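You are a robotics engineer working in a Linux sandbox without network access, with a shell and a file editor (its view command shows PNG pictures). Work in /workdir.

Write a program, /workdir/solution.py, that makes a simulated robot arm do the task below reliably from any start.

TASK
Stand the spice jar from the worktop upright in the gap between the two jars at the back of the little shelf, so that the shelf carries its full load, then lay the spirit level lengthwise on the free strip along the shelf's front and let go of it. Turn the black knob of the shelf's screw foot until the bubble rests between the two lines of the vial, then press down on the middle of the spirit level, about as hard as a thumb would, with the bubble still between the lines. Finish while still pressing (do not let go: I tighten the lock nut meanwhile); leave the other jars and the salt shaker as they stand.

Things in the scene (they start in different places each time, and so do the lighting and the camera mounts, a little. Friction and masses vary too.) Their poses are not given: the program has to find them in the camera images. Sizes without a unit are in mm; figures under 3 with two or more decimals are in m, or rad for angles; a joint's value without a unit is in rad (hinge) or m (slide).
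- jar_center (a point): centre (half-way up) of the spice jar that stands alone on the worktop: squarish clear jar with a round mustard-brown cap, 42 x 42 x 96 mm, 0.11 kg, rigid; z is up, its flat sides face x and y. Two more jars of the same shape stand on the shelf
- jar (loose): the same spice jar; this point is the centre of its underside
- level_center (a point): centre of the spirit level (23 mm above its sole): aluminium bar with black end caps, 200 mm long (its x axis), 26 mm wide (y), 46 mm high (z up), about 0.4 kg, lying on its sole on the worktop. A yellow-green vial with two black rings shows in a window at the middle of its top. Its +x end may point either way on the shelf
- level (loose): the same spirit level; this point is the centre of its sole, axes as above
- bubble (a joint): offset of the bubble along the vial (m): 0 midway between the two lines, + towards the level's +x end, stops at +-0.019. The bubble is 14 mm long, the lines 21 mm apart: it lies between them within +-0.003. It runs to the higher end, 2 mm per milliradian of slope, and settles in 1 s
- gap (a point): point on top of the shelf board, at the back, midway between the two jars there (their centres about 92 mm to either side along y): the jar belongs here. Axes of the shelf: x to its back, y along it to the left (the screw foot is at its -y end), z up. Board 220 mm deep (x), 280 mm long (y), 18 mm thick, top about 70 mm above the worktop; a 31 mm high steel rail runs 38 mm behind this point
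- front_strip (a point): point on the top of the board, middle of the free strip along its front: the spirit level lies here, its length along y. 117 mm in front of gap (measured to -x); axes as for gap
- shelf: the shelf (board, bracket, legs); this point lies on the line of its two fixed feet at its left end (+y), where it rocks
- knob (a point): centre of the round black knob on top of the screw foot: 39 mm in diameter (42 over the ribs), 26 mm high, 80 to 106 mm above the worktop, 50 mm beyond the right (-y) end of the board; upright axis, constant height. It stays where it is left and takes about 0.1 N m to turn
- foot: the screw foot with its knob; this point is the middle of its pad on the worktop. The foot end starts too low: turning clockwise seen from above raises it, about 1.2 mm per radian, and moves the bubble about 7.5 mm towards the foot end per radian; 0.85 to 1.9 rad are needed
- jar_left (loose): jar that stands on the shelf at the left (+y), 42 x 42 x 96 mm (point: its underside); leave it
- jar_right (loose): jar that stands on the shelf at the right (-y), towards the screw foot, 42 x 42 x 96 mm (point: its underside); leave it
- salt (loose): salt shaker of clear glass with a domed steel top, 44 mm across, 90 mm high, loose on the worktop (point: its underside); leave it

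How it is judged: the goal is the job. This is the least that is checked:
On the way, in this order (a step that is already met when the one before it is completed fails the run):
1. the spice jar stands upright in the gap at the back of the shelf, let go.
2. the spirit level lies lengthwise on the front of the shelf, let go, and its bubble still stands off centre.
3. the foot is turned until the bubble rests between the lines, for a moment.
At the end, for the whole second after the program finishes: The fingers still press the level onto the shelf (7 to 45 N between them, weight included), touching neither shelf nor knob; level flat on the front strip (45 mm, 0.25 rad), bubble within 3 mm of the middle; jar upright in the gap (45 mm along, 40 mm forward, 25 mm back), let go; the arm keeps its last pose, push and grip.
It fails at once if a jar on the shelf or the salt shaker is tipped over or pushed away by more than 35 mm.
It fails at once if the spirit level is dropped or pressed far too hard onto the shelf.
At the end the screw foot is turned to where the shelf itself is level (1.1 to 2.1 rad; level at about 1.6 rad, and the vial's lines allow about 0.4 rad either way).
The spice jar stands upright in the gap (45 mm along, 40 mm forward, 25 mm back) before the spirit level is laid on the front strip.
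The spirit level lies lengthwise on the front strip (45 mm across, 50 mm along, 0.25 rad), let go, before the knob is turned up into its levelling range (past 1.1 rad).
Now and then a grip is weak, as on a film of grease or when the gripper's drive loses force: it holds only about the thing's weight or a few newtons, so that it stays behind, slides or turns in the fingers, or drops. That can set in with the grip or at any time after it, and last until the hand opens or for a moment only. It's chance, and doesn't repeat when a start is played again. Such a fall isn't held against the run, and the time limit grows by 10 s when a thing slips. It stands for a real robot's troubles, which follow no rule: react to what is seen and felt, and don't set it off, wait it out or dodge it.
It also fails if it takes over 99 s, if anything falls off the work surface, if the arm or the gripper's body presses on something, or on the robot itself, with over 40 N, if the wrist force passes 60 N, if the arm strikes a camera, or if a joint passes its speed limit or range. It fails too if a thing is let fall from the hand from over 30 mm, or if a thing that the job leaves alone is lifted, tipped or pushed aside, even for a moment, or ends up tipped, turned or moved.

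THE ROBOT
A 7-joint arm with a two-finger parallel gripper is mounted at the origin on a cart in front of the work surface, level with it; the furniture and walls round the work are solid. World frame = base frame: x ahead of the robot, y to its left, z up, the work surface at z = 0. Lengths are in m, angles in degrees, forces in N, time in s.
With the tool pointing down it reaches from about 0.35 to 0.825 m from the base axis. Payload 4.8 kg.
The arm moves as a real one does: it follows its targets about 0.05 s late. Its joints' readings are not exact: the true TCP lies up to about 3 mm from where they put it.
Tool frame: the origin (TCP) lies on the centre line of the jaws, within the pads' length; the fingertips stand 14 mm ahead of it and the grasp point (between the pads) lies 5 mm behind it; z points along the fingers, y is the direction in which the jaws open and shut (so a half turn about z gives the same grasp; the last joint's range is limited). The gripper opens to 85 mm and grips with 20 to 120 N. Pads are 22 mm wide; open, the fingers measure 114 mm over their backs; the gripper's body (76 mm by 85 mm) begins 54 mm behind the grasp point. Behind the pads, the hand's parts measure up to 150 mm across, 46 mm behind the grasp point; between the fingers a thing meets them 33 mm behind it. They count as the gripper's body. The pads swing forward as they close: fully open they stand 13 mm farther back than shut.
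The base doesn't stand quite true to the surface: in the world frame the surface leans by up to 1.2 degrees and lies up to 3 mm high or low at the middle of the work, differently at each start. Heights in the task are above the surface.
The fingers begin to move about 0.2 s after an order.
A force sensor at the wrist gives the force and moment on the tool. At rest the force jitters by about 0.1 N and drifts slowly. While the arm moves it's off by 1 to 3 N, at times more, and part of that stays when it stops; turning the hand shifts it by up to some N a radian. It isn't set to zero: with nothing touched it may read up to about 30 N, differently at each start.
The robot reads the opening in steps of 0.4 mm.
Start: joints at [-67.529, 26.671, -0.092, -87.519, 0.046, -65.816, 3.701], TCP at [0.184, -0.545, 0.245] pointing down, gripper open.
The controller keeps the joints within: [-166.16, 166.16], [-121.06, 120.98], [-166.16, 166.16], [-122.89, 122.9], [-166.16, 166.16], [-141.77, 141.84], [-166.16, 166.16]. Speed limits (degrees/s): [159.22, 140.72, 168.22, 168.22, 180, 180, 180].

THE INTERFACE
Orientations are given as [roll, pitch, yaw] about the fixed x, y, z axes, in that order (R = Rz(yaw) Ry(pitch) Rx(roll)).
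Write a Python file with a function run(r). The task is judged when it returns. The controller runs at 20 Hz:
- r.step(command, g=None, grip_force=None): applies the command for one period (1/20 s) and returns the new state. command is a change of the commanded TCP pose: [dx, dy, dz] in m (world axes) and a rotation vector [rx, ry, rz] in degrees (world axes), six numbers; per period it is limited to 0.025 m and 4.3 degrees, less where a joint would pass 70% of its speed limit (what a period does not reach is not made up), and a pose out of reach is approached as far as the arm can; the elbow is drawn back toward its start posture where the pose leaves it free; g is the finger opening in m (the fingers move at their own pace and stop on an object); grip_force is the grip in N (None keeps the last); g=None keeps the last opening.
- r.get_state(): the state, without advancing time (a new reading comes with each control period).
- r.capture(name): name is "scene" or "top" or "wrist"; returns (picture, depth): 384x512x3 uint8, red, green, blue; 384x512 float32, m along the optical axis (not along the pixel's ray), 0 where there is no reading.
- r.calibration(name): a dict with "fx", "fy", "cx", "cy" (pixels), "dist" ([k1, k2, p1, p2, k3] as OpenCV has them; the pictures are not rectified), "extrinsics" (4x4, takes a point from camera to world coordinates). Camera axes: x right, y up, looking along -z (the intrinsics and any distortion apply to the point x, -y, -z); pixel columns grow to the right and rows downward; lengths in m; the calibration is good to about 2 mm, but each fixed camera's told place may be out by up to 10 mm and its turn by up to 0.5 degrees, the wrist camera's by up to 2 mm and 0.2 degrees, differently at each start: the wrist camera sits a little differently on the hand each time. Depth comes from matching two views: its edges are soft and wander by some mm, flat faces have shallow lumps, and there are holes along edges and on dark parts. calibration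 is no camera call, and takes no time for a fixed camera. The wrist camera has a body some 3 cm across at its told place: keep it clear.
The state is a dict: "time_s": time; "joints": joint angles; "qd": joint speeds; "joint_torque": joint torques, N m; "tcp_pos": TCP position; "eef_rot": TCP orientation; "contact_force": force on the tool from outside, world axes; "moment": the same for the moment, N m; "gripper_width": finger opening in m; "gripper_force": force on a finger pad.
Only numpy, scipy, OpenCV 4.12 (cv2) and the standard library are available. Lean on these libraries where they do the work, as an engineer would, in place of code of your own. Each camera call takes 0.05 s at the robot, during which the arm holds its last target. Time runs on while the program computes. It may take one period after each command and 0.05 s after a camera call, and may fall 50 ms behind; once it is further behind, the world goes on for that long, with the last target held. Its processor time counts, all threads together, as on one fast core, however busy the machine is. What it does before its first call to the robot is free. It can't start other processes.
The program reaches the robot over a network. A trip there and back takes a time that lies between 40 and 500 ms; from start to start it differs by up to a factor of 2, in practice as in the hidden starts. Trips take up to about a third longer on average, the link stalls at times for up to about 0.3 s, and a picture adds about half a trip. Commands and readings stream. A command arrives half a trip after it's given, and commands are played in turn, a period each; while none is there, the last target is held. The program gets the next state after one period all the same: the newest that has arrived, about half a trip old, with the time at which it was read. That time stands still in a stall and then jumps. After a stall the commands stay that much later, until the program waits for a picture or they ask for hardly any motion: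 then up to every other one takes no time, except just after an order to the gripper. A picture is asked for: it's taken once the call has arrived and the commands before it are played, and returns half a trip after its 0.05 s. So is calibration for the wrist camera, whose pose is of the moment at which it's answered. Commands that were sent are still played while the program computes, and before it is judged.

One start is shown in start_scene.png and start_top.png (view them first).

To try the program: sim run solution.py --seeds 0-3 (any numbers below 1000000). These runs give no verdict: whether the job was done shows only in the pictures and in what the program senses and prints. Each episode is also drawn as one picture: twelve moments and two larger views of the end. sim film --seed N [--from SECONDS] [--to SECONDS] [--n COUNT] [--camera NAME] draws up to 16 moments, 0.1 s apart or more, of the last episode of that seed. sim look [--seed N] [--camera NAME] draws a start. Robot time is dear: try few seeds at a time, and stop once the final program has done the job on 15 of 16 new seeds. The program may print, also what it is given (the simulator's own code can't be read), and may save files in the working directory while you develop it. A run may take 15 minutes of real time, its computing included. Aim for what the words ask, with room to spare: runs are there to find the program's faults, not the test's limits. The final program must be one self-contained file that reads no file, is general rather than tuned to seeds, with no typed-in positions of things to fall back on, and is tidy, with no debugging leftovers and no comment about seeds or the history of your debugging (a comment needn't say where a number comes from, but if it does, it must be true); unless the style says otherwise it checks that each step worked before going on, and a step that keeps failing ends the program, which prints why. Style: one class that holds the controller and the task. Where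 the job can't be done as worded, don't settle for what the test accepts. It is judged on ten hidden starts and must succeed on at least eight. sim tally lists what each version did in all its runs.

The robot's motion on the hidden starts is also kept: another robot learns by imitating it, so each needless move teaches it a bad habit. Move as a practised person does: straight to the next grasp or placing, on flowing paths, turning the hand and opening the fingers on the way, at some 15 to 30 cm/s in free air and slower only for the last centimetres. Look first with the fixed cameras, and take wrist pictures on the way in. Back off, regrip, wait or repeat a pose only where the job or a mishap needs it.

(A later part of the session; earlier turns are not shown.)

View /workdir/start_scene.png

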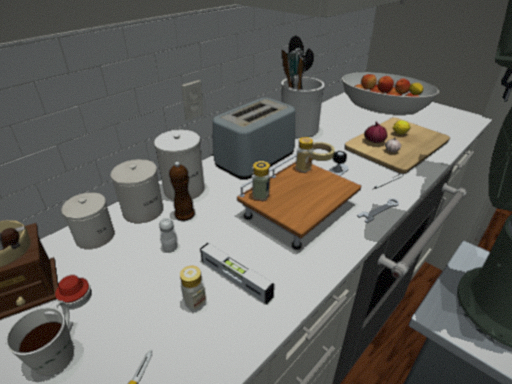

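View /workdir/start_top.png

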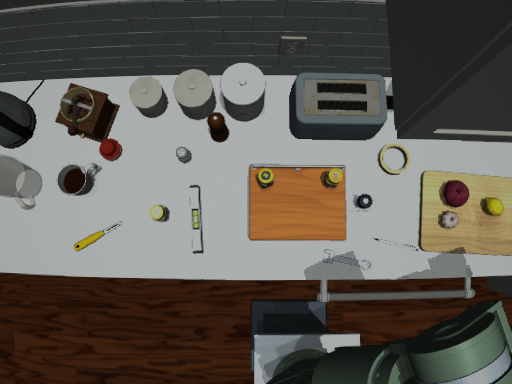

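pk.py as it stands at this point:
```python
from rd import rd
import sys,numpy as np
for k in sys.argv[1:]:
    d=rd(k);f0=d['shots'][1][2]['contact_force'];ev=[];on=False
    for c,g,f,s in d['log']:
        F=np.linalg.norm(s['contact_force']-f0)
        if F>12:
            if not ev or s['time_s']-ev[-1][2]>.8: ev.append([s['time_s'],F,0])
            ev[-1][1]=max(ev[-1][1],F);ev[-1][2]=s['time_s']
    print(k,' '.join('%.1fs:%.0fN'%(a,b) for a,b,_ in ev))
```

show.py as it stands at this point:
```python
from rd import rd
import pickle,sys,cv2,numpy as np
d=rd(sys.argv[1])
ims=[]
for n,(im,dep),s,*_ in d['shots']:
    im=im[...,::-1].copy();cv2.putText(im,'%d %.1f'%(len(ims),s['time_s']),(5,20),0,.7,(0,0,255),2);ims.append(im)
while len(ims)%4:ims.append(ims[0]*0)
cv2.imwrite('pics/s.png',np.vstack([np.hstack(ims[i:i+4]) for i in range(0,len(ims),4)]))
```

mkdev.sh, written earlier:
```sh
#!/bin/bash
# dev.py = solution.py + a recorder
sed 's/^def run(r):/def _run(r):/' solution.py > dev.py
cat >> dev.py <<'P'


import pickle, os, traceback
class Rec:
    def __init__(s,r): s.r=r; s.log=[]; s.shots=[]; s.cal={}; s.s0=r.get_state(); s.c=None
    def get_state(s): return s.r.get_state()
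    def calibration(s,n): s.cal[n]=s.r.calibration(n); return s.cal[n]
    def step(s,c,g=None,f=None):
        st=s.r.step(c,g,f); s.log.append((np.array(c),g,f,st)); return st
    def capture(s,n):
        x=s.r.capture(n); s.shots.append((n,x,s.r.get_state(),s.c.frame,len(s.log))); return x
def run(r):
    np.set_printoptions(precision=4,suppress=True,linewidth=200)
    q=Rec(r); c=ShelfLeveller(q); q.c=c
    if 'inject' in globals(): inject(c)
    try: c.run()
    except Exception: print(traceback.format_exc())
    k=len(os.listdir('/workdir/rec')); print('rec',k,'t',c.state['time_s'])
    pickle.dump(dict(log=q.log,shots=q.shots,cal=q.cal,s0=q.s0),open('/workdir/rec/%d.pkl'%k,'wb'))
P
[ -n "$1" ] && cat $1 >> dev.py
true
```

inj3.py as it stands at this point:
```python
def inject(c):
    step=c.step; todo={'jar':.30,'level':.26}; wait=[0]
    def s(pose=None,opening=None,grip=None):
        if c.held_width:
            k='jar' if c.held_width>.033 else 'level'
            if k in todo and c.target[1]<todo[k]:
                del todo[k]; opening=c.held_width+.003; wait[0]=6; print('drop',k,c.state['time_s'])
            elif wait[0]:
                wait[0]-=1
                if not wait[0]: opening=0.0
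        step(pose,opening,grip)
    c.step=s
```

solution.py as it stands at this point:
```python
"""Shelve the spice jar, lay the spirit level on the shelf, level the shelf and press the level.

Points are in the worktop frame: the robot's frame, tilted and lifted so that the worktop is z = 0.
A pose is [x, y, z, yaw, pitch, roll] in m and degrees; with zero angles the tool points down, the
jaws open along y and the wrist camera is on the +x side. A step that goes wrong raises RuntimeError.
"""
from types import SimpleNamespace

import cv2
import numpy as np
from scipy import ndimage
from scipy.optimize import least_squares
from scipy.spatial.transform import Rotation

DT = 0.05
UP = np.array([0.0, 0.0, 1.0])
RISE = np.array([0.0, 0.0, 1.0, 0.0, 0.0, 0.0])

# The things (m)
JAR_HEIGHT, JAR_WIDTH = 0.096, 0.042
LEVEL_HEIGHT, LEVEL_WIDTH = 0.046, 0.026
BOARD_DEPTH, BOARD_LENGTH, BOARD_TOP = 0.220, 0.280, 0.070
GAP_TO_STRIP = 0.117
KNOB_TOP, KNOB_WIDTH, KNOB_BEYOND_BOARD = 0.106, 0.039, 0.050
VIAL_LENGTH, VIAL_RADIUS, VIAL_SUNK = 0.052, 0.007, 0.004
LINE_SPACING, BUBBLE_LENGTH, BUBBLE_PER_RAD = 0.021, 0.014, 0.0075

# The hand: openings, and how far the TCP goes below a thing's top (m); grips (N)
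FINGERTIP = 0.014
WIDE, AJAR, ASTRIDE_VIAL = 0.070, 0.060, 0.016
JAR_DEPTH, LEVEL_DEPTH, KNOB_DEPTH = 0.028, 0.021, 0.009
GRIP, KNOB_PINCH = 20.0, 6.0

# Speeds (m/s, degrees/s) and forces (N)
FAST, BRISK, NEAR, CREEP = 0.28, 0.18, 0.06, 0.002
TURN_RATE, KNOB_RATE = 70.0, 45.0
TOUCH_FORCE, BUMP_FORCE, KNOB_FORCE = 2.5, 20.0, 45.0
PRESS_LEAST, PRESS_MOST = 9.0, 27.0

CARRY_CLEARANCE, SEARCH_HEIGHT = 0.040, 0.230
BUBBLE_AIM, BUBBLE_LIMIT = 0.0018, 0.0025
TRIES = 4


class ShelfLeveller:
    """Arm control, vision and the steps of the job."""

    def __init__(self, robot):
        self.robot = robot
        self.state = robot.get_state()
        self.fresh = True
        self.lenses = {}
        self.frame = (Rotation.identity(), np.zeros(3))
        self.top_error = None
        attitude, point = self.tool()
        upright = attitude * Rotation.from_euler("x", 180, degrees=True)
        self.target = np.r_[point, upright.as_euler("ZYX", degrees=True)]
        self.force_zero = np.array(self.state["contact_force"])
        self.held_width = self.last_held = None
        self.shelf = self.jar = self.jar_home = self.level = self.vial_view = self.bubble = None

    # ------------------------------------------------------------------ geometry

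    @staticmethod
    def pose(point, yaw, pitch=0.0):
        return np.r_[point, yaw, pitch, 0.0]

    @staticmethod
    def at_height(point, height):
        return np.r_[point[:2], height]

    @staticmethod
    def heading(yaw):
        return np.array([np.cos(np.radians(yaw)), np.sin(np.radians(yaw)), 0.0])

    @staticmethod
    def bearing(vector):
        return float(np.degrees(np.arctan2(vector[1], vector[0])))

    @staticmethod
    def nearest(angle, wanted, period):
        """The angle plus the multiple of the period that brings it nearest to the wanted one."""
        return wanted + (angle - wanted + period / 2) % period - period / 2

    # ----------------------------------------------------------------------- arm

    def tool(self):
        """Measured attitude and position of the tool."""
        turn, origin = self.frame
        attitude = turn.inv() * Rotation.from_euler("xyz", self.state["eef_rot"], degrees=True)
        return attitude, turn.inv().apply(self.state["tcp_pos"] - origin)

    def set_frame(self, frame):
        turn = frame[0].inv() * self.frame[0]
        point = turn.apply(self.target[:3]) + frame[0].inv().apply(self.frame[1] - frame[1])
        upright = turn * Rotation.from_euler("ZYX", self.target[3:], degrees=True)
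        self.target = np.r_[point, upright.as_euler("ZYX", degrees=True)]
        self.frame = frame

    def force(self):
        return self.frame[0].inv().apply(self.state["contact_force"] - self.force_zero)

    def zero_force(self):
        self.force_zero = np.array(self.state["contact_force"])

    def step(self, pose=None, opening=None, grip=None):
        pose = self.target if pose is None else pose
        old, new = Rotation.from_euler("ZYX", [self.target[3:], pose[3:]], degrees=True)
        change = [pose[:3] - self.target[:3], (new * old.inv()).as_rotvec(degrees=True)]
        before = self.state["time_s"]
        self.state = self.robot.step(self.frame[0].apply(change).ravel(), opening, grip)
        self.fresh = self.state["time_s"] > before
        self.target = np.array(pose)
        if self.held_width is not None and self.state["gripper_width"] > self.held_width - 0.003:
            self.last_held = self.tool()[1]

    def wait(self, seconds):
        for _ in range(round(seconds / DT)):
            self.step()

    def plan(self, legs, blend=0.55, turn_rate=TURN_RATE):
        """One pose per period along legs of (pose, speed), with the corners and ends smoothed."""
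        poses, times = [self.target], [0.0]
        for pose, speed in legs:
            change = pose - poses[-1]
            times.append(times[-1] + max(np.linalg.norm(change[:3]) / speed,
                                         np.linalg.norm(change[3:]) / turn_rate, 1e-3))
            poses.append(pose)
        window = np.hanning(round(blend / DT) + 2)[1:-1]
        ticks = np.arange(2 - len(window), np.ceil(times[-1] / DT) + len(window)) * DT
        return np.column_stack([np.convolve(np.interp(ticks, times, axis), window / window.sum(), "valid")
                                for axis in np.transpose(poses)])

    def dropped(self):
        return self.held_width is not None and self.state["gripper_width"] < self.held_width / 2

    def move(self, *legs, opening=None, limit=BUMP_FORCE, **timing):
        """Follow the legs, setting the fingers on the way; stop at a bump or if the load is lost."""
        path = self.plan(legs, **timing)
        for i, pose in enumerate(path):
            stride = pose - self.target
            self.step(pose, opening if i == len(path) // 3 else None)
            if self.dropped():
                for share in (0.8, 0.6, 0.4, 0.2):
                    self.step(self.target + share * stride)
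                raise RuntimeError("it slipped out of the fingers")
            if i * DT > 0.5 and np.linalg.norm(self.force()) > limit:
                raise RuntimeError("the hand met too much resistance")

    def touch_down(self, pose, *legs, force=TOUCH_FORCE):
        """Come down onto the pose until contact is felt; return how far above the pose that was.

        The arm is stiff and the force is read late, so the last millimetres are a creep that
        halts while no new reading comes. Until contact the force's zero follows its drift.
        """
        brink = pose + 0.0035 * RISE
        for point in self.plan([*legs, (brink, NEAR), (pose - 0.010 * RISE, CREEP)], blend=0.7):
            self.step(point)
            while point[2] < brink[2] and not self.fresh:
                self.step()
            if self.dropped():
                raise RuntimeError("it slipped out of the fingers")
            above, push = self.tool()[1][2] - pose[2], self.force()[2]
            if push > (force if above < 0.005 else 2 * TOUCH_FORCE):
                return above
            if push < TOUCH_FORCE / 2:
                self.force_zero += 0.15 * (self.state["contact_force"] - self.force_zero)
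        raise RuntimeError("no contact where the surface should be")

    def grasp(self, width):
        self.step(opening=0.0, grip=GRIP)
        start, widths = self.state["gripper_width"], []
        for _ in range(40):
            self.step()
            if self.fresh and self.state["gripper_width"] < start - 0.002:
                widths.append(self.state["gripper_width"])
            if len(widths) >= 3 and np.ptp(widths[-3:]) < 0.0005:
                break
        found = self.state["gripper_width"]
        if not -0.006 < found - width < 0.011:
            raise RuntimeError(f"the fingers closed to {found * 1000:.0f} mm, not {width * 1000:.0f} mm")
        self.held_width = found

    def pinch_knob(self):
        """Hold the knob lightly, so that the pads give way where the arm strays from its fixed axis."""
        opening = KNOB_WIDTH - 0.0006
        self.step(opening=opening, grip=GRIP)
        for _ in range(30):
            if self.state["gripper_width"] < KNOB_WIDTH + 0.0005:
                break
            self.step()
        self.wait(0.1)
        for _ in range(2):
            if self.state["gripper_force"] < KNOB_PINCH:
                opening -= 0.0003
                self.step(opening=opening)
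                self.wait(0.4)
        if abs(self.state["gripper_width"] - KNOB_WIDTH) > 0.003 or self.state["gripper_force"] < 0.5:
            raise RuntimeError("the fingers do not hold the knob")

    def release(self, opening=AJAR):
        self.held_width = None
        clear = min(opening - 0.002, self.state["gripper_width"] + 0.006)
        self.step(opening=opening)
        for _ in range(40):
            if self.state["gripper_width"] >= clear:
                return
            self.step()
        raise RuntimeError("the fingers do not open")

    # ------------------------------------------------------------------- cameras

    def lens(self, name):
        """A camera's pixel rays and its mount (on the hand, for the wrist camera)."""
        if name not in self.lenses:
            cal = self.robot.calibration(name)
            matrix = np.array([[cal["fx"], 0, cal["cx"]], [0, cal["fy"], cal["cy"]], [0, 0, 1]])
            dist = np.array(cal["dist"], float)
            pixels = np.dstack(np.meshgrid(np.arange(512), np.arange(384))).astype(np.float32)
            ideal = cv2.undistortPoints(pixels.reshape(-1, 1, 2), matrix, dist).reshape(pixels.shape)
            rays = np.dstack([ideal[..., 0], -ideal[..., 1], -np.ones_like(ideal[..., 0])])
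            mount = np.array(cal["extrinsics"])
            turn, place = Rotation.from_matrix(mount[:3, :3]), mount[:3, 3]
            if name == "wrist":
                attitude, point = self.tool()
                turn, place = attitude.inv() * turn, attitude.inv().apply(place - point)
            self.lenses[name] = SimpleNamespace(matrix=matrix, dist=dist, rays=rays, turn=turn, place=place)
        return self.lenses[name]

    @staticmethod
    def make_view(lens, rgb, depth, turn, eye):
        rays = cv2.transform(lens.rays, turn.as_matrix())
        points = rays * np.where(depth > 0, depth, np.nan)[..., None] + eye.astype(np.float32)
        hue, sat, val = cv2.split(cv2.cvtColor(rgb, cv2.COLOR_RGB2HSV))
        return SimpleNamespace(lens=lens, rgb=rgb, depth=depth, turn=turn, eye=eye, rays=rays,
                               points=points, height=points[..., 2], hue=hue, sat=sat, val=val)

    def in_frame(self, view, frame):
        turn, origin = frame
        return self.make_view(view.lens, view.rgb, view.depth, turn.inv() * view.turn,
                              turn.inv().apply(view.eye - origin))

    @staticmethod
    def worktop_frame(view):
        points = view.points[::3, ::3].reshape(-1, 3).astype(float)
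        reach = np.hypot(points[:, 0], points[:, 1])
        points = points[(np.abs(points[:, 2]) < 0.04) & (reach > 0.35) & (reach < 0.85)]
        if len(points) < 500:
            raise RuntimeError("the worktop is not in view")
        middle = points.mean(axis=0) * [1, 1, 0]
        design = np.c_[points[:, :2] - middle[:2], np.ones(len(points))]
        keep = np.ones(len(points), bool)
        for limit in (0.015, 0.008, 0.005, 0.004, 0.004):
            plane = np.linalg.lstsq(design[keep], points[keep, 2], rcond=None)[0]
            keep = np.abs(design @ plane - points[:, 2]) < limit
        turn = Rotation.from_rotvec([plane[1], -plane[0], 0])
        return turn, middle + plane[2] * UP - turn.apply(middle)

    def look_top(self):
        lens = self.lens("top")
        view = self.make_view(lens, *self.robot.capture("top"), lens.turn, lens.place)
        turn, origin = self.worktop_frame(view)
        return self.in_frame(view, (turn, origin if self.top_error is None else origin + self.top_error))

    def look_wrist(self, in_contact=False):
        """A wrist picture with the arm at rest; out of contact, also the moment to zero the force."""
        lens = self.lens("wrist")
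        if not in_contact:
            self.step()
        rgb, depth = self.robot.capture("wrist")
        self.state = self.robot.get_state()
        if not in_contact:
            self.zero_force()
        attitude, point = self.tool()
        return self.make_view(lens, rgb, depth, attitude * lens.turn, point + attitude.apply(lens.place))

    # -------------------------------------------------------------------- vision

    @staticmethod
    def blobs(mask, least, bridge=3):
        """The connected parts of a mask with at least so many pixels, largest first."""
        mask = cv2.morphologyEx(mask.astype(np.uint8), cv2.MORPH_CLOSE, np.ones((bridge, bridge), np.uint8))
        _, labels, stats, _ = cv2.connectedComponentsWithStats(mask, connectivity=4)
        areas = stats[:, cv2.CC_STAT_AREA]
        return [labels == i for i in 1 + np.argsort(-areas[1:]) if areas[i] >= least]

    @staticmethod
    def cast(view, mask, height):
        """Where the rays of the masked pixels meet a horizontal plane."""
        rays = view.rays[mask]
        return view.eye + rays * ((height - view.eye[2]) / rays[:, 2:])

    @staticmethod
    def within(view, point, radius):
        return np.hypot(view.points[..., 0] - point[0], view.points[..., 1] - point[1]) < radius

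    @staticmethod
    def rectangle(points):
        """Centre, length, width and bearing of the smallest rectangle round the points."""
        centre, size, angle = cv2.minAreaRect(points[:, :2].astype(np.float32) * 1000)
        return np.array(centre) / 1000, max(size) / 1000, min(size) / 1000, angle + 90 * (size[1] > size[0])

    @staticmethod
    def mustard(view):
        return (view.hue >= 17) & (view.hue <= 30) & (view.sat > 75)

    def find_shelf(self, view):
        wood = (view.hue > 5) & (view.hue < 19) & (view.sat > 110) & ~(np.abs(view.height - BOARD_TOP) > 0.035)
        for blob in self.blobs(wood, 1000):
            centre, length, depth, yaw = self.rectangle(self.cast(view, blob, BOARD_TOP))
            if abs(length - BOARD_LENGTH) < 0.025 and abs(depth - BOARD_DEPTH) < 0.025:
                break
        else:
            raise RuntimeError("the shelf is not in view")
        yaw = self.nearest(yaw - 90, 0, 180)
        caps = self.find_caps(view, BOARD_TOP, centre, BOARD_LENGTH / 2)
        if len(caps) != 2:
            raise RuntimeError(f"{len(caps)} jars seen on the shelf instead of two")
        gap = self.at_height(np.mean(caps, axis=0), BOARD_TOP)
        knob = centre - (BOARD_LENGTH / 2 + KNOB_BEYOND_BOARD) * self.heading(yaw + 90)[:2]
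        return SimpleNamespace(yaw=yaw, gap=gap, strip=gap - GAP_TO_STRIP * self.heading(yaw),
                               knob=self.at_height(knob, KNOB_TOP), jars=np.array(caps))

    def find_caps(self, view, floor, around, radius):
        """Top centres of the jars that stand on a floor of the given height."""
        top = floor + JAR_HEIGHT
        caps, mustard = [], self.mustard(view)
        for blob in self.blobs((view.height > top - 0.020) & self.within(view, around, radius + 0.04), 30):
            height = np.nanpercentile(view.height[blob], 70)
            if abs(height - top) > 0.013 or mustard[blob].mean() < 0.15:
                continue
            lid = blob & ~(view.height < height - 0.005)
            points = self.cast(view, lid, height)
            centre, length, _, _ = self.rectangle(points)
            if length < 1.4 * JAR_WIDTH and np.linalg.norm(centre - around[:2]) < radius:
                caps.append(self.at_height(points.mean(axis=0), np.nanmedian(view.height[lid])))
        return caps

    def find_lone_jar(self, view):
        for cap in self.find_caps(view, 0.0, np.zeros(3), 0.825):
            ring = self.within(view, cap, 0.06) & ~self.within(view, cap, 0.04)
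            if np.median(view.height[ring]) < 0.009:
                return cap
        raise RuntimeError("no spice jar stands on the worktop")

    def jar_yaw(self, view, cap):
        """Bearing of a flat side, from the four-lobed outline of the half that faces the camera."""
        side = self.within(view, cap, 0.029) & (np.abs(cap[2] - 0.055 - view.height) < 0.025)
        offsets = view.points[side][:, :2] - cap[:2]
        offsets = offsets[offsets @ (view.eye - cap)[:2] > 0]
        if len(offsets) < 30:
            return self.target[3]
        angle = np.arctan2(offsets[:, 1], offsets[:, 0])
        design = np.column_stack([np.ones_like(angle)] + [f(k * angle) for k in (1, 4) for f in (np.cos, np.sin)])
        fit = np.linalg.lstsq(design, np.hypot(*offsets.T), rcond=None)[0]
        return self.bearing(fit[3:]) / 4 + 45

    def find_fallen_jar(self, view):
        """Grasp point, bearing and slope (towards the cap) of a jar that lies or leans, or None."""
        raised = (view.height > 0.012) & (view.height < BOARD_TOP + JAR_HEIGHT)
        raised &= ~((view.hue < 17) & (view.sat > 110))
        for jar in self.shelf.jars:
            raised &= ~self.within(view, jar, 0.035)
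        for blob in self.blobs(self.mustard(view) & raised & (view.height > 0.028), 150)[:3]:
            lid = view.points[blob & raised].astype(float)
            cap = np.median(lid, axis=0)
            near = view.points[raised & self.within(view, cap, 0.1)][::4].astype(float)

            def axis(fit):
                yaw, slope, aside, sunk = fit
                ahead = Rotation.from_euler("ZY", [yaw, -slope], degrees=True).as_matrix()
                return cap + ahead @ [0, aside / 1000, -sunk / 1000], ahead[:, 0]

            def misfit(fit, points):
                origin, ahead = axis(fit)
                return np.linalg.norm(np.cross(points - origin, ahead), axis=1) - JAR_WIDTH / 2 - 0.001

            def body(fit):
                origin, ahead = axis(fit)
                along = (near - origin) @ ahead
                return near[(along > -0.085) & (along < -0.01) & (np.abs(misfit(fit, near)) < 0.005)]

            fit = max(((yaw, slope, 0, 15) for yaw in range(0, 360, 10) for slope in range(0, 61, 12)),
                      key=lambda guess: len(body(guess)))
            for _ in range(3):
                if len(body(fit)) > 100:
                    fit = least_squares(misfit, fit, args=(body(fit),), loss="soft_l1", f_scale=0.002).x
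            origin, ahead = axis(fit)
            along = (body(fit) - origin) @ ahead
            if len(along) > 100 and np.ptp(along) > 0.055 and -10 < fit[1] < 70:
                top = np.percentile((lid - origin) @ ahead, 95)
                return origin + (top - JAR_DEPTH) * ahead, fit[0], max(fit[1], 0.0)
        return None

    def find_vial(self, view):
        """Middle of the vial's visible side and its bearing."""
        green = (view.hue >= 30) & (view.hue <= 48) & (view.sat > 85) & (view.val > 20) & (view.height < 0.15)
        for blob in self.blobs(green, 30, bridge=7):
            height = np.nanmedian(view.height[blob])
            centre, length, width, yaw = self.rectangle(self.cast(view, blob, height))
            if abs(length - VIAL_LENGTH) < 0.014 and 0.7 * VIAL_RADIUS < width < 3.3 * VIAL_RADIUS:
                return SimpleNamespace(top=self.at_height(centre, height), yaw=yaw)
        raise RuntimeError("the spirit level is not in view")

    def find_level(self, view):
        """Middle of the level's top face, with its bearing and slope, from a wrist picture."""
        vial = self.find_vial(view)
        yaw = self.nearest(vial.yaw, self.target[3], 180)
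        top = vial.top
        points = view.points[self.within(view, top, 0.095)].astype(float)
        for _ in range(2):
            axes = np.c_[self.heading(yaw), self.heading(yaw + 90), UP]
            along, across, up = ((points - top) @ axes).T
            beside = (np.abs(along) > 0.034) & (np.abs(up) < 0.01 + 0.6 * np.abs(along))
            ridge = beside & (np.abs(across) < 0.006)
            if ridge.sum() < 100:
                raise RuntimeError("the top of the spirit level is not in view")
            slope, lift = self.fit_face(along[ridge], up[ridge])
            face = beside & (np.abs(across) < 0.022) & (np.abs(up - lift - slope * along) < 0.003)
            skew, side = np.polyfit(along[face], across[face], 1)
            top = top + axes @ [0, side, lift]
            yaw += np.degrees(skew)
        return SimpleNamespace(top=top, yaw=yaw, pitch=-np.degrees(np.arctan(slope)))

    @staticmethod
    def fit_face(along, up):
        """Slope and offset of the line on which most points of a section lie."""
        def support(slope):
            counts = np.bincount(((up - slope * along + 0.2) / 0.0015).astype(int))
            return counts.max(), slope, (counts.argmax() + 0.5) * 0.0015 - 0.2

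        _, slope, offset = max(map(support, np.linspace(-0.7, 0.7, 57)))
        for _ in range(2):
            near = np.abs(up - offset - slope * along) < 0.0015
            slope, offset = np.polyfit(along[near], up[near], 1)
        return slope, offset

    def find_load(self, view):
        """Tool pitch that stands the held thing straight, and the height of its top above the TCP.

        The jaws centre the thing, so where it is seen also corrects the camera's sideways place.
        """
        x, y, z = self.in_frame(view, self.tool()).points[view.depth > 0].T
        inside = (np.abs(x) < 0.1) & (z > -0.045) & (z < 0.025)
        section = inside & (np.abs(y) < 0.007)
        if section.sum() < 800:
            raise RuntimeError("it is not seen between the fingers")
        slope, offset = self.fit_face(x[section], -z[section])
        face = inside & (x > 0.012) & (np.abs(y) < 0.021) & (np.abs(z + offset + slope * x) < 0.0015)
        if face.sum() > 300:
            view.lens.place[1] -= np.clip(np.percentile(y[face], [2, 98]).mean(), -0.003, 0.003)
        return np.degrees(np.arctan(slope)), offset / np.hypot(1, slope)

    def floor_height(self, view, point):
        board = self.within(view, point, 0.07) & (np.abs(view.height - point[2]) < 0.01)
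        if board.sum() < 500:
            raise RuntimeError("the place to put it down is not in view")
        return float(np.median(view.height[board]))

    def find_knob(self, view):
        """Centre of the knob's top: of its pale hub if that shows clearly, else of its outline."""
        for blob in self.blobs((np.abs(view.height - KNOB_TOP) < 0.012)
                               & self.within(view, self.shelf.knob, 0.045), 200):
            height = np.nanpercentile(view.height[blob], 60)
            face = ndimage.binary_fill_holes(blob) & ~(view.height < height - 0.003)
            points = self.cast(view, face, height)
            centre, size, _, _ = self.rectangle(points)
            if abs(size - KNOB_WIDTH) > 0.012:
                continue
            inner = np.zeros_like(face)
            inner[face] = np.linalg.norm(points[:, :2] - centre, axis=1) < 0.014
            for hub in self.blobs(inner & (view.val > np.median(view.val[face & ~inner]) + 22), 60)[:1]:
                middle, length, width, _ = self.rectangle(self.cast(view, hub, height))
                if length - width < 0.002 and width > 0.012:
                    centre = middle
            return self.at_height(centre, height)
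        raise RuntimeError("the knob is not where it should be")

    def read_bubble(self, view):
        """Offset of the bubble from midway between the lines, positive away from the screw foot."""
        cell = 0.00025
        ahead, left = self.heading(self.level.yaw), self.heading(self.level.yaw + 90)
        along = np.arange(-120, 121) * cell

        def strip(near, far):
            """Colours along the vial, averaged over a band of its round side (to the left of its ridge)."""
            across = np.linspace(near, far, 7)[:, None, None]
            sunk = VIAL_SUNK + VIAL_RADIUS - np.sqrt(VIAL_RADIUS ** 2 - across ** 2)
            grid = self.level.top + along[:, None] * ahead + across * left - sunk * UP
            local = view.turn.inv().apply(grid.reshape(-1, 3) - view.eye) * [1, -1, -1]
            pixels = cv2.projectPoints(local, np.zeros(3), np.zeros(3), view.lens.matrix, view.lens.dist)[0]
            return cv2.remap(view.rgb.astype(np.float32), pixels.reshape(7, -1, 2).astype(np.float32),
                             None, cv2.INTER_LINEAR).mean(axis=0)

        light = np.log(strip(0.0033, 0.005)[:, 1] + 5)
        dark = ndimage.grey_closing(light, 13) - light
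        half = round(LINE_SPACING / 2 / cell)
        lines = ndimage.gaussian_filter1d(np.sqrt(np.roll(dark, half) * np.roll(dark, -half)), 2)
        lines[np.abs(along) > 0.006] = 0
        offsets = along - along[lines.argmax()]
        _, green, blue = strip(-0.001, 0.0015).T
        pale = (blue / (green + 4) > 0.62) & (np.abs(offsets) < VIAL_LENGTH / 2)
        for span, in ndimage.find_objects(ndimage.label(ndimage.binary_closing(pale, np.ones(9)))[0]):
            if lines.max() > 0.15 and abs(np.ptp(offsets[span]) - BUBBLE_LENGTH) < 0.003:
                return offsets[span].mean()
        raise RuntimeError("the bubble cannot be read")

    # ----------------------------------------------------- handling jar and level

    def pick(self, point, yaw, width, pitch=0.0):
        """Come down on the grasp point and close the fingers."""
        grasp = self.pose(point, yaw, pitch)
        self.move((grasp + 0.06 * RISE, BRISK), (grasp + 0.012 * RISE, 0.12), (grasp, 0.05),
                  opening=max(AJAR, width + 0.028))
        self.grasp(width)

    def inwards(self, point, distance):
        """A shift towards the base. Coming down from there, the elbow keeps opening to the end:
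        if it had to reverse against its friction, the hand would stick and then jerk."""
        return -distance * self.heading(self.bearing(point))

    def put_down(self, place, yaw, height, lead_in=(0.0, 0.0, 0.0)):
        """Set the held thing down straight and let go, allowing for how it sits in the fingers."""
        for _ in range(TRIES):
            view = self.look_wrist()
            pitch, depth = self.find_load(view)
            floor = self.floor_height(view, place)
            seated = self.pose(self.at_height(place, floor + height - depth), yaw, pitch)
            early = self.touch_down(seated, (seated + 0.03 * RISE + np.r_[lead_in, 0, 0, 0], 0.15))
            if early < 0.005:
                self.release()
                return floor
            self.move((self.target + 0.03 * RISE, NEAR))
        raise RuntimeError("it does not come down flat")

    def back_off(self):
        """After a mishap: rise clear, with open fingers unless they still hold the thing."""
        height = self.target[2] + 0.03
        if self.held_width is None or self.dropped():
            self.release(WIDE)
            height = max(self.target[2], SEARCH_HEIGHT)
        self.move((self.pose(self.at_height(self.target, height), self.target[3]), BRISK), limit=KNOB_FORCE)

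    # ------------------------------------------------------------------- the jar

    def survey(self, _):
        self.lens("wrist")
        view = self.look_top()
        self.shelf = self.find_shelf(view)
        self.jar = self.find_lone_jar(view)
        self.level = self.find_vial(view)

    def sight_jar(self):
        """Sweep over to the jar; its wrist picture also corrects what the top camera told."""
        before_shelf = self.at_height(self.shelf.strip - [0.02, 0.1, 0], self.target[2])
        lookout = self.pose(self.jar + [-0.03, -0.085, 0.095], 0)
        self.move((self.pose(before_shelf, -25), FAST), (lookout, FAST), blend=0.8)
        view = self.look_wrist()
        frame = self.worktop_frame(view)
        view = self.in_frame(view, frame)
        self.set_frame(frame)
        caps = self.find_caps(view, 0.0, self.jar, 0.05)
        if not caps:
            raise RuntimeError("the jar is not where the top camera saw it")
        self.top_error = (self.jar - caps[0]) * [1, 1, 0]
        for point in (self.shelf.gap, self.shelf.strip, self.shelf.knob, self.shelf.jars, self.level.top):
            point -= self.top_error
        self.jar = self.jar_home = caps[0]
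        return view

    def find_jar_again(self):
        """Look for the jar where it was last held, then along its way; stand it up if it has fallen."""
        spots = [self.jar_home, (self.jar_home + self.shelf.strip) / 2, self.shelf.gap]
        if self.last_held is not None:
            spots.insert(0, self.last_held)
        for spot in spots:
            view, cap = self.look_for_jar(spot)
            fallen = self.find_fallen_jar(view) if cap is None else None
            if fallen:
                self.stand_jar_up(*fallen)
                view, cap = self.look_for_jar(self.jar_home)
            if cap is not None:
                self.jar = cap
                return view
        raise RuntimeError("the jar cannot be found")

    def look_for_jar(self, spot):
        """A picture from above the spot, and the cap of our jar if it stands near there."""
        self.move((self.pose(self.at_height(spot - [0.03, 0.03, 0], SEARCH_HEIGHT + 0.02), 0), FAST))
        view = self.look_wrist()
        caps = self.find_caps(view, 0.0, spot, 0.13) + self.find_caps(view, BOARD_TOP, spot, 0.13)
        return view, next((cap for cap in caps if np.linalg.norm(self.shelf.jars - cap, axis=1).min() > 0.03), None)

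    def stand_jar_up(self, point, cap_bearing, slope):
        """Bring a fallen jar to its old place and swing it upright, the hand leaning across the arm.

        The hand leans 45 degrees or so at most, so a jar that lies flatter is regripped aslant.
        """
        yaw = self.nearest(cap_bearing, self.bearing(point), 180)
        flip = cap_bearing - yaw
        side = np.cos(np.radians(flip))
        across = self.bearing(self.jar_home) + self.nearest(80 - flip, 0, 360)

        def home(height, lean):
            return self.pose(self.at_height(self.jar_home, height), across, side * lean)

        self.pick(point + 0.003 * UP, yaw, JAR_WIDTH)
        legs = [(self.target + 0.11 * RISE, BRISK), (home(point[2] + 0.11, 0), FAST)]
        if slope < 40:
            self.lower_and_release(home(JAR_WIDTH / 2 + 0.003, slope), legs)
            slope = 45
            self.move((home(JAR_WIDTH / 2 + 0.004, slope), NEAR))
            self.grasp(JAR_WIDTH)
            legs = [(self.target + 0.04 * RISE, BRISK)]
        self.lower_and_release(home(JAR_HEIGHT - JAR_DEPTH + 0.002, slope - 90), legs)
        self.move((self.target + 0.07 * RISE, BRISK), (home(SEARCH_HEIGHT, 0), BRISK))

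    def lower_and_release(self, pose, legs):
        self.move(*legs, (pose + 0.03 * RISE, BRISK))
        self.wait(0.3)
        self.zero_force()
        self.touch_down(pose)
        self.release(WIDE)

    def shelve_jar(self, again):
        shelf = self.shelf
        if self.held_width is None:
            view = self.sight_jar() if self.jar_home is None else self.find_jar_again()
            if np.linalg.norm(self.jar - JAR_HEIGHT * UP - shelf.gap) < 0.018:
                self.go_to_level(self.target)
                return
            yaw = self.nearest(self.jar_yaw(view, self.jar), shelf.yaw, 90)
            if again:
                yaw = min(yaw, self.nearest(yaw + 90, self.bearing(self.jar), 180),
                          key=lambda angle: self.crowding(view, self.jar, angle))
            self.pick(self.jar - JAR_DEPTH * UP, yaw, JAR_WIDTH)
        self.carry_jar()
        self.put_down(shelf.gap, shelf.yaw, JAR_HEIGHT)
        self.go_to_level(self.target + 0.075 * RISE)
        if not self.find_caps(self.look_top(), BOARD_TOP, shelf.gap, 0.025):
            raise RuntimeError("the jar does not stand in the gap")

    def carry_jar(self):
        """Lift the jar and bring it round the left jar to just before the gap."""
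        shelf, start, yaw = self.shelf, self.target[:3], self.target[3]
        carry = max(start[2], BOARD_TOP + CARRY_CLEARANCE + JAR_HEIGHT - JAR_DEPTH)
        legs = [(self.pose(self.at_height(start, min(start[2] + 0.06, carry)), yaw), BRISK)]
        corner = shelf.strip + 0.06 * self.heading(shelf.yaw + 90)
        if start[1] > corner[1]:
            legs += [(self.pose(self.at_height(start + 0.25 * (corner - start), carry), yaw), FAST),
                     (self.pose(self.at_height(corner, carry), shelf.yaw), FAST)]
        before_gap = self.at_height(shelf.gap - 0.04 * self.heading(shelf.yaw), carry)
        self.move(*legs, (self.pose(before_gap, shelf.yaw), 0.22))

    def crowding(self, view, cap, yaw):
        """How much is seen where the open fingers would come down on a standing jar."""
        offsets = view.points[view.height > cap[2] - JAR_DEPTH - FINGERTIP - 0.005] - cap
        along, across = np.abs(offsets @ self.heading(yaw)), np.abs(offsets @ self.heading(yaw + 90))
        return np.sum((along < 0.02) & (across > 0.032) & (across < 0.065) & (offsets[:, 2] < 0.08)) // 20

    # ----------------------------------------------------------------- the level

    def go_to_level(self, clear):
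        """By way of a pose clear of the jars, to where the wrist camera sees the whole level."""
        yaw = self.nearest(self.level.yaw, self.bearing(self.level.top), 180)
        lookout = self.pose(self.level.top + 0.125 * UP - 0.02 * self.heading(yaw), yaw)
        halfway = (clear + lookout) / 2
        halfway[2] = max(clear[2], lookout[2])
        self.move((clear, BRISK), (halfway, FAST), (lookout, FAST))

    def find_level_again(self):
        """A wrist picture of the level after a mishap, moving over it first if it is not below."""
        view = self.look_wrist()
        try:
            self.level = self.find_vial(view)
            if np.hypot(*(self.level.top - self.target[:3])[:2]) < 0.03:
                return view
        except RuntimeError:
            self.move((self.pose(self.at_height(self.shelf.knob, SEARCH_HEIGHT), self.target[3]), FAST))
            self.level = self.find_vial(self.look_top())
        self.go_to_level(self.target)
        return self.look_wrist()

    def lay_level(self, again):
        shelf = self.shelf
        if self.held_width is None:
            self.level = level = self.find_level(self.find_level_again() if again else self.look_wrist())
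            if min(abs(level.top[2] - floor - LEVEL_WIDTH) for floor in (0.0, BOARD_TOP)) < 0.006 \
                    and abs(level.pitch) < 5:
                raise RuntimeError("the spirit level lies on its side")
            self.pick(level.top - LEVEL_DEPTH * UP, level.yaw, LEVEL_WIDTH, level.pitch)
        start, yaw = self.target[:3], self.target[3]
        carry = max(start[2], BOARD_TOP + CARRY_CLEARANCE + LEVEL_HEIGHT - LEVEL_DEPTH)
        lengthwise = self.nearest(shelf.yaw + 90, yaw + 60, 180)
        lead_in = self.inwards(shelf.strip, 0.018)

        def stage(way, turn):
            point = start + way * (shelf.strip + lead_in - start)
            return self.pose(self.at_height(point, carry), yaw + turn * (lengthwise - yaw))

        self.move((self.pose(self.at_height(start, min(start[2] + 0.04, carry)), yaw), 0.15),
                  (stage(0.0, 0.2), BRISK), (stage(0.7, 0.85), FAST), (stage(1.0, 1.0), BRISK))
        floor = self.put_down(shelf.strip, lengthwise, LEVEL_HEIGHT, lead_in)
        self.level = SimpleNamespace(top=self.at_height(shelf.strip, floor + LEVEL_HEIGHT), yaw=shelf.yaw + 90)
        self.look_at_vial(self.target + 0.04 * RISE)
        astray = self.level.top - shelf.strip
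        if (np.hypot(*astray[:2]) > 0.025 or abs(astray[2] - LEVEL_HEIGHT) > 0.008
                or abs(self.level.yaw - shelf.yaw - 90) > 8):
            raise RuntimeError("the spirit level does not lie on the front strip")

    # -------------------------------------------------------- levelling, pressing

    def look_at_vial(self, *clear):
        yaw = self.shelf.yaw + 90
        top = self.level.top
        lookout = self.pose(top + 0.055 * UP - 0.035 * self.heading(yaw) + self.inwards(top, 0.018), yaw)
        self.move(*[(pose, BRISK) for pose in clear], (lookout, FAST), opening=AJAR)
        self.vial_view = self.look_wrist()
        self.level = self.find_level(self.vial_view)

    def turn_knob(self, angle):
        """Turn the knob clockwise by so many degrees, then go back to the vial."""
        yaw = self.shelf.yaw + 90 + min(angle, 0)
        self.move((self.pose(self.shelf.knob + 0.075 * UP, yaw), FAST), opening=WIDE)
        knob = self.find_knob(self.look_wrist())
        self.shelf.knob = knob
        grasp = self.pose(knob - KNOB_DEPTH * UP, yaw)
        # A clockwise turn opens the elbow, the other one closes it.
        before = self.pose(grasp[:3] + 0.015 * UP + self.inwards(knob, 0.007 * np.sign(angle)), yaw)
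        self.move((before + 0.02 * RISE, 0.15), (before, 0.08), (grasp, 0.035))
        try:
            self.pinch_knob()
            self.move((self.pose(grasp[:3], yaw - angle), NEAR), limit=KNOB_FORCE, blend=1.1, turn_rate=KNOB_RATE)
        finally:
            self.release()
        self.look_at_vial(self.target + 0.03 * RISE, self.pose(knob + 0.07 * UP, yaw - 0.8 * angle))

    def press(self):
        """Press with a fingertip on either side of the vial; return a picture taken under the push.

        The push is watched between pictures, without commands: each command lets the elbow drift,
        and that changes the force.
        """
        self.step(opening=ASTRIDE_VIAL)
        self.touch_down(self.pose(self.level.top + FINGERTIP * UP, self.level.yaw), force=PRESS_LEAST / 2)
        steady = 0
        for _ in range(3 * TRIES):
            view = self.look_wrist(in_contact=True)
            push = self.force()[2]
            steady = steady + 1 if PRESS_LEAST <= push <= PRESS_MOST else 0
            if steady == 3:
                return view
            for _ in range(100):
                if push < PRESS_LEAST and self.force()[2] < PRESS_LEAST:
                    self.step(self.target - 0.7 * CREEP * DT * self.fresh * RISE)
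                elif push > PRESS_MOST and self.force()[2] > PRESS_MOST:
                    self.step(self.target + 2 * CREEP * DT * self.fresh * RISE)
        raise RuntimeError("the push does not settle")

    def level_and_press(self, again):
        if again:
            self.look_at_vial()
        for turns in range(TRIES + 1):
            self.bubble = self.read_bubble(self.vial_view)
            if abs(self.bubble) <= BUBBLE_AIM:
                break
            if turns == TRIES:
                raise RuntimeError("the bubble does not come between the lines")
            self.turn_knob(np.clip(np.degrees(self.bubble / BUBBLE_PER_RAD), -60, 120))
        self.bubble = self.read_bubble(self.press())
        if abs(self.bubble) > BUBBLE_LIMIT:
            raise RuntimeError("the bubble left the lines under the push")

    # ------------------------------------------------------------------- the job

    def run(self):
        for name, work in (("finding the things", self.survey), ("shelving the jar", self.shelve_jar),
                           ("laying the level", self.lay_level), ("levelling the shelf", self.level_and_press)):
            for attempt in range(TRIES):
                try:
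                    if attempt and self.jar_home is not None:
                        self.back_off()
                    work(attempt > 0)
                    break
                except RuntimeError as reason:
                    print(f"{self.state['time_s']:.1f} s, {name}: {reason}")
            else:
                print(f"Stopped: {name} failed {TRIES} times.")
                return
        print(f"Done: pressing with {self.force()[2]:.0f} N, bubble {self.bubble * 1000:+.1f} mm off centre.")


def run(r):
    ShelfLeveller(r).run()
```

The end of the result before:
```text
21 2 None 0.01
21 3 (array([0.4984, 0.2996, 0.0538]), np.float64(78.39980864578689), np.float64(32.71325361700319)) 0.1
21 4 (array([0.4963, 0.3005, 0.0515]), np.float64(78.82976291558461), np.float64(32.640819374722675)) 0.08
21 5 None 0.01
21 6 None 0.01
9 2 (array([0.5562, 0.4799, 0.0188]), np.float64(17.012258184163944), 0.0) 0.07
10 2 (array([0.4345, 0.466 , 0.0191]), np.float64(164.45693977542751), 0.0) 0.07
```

```bash
cd /workdir; ./mkdev.sh inj3.py; sim run dev.py --seeds 14-14; python3 pk.py 22; python3 show.py 22
```

View /workdir/pics/s.png

```text
seed 14: ran (54.22 s, 0.07 s of it while the program computed)
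  peaks (forces smoothed over 0.04 s; joint_speed as a share of its limit): {'wrist_N': 24.95, 'joint_speed': 0.5}
  printed:
    rec 22
    drop jar 8.2833
    9.3 s, shelving the jar: it slipped out of the fingers
      11.5 find_fallen_jar (array([0.4952, 0.2983, 0.0501]), 77.68494755127772, 32.80850063937161)  
      21.0 touch_down -0.0016 [-1.6  1.   3.1] 
      27.9 touch_down 0.0003 [-1.  -1.8  5.2] 
      37.5 find_load [-1.3173  0.0291]  
      39.4 touch_down 0.0015 [0.6 0.2 5.7] 
    drop level 45.725
    46.7 s, laying the level: it slipped out of the fingers
    49.6 s, laying the level: the spirit level is not in view
    51.2 s, laying the level: the spirit level is not in view
    52.7 s, laying the level: the spirit level is not in view
    Stopped: laying the level failed 4 times.
seed 14 drawn, picture: /workdir/pics/film_36_14.png
1 run
22 22.8s:28N 39.6s:15N 44.4s:15N
```

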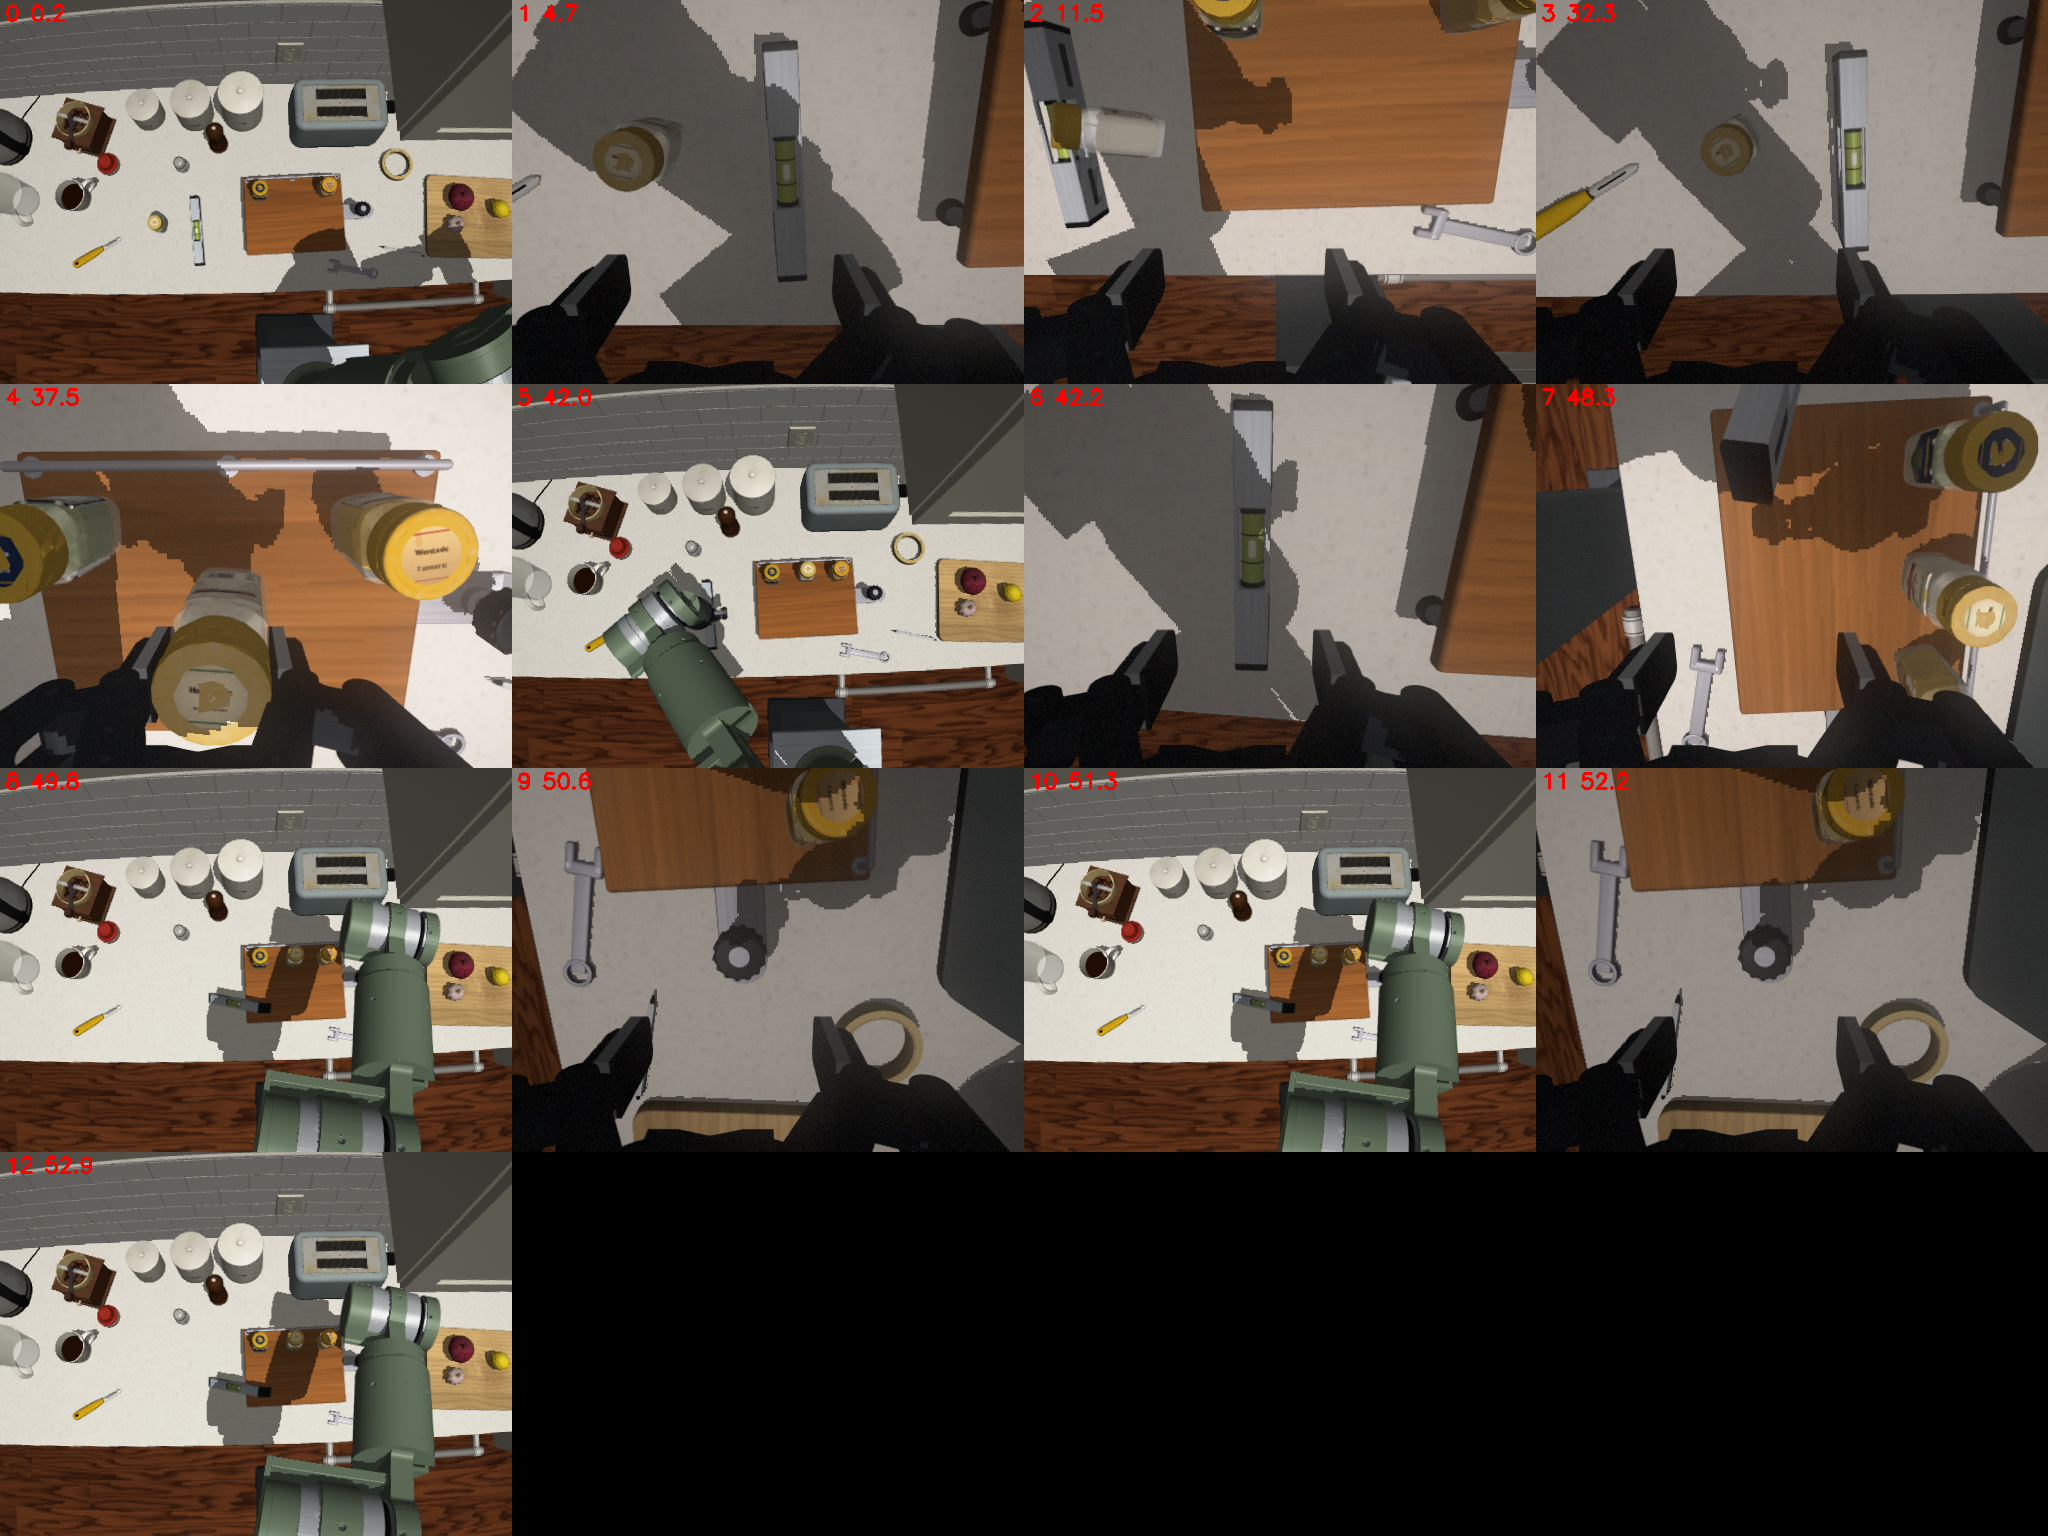

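```bash
cd /workdir; python3 - <<'E'
exec(open('ed.py').read())
rep('''(view.val > 20) & (view.height < 0.15)
''','''(view.val > 20) & (view.height < 0.15)
        for jar in self.shelf.jars:
            green &= ~self.within(view, jar, 0.035)
''')
rep("if abs(length - VIAL_LENGTH) < 0.014 and","if 0.6 < length / VIAL_LENGTH < 1.3 and")
rep("0.01 + 0.6 * np.abs(along)","0.01 + np.abs(along)")
rep("slope * along + 0.2)","slope * along + 0.3)");rep("* 0.0015 - 0.2","* 0.0015 - 0.3");rep("np.linspace(-0.7, 0.7, 57)","np.linspace(-1, 1, 81)")
rep("self.shelf = self.jar = self.jar_home = self.level = self.vial_view = self.bubble = None",
    "self.shelf = self.jar = self.jar_home = self.level = self.level_home = None\n        self.vial_view = self.bubble = None")
rep('''    # ------------------------------------------------------------------- the jar
''','''    def search(self, home, goal):
        """Spots at which to look for a lost thing: where it was last held, then along its way."""
        spots = [home, (home + self.shelf.strip) / 2, goal]
        return spots if self.last_held is None else [self.last_held] + spots

    def look_over(self, spot):
        self.move((self.pose(self.at_height(spot - [0.03, 0.02, 0], SEARCH_HEIGHT), 0), FAST))
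        return self.look_wrist()

    # ------------------------------------------------------------------- the jar
''')
rep("SEARCH_HEIGHT = 0.040, 0.230","SEARCH_HEIGHT = 0.040, 0.240")
rep('''        """Look for the jar where it was last held, then along its way; stand it up if it has fallen."""
        spots = [self.jar_home, (self.jar_home + self.shelf.strip) / 2, self.shelf.gap]
        if self.last_held is not None:
            spots.insert(0, self.last_held)
        for spot in spots:''','''        """A wrist picture of the jar after a mishap, once it stands upright."""
        for spot in self.search(self.jar_home, self.shelf.gap):''')
rep('''        self.move((self.pose(self.at_height(spot - [0.03, 0.03, 0], SEARCH_HEIGHT + 0.02), 0), FAST))
        view = self.look_wrist()
''','''        view = self.look_over(spot)
''')
repf('find_level_again','    def lay_level','''    def find_level_again(self):
        """A wrist picture of the level after a mishap, taken from right above it."""
        for spot in self.search(self.level_home, self.shelf.strip):
            view = self.look_over(spot)
            try:
                self.level = self.find_vial(view)
            except RuntimeError:
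                continue
            if np.hypot(*(self.level.top - spot)[:2]) < 0.02 and self.level.top[2] < LEVEL_HEIGHT:
                return view
            self.go_to_level(self.target)
            return self.look_wrist()
        raise RuntimeError("the spirit level cannot be found")

''')
i=s.index("    def lay_level");j=s.index("        start, yaw = self.target[:3], self.target[3]\n        carry = max(start[2], BOARD_TOP + CARRY_CLEARANCE + LEVEL")
s=s[:i]+'''    def pick_level(self, view):
        self.level = level = self.find_level(view)
        if abs(level.pitch) < 5 and any(abs(level.top[2] - floor - LEVEL_WIDTH) < 0.006 for floor in (0, BOARD_TOP)):
            raise RuntimeError("the spirit level lies on its side")
        normal = Rotation.from_euler("ZY", [level.yaw, level.pitch], degrees=True).apply(UP)
        self.pick(level.top - LEVEL_DEPTH * normal, level.yaw, LEVEL_WIDTH, level.pitch)

    def lay_level(self, again):
        shelf = self.shelf
        if not again:
            self.level_home, self.last_held = self.level.top, None
        if self.held_width is None:
            self.pick_level(self.find_level_again() if again else self.look_wrist())
'''+s[j:]
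rep("lengthwise = self.nearest(shelf.yaw + 90, yaw + 60, 180)","lengthwise = shelf.yaw + 90")
rep("yaw=shelf.yaw + 90)","yaw=lengthwise)");rep("abs(self.level.yaw - shelf.yaw - 90)","abs(self.level.yaw - lengthwise)")
save()
E
sed -i "s/todo={'jar':.30,'level':.26}/todo={'level':.26}/" inj3.py; ./mkdev.sh inj3.py; sim run dev.py --seeds 14-14; sed -i "s/todo={'level':.26}/todo={'jar':.12,'level':.31}/" inj3.py;  ./mkdev.sh inj3.py; sim run dev.py --seeds 12-12; python3 pk.py 23 24
```

```text
seed 14: ran (48.01 s)
  peaks (forces smoothed over 0.04 s; joint_speed as a share of its limit): {'wrist_N': 35.5, 'joint_speed': 0.5}
  printed:
    rec 23
      9.9 find_load [-1.2077  0.0277]  
      12.5 touch_down 0.0013 [0.5 0.  2.9] 
    drop level 18.8083
    19.8 s, laying the level: it slipped out of the fingers
      30.8 find_load [0.1296 0.0216]  
      33.4 touch_down 0.0012 [-0.1 -1.8  2.8] 
      34.9 read_bubble 0.0095  
      38.5 pinch_knob None [-5.   3.4 10.5] 9.64743509888649
      43.6 read_bubble -0.0015  
      46.2 touch_down 0.002 [-1.3  0.5  7.5] 
      46.7 read_bubble -0.0019  
    Done: pressing with 16 N, bubble -1.9 mm off centre.
seed 14 drawn, picture: /workdir/pics/film_37_14.png
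1 run
seed 12: ran (13.73 s)
  peaks (forces smoothed over 0.04 s; joint_speed as a share of its limit): {'wrist_N': 48.48, 'joint_speed': 0.2}
  printed:
    rec 24
    drop jar 9.1167
    9.8 s, shelving the jar: it is not seen between the fingers
    10.1 s, shelving the jar: it slipped out of the fingers
    11.1 s, shelving the jar: the hand met too much resistance
    12.3 s, shelving the jar: the hand met too much resistance
    Stopped: shelving the jar failed 4 times.
seed 12 drawn, picture: /workdir/pics/film_38_12.png
1 run
23 29.1s:23N 38.3s:37N
24 7.1s:17N 9.9s:57N
```

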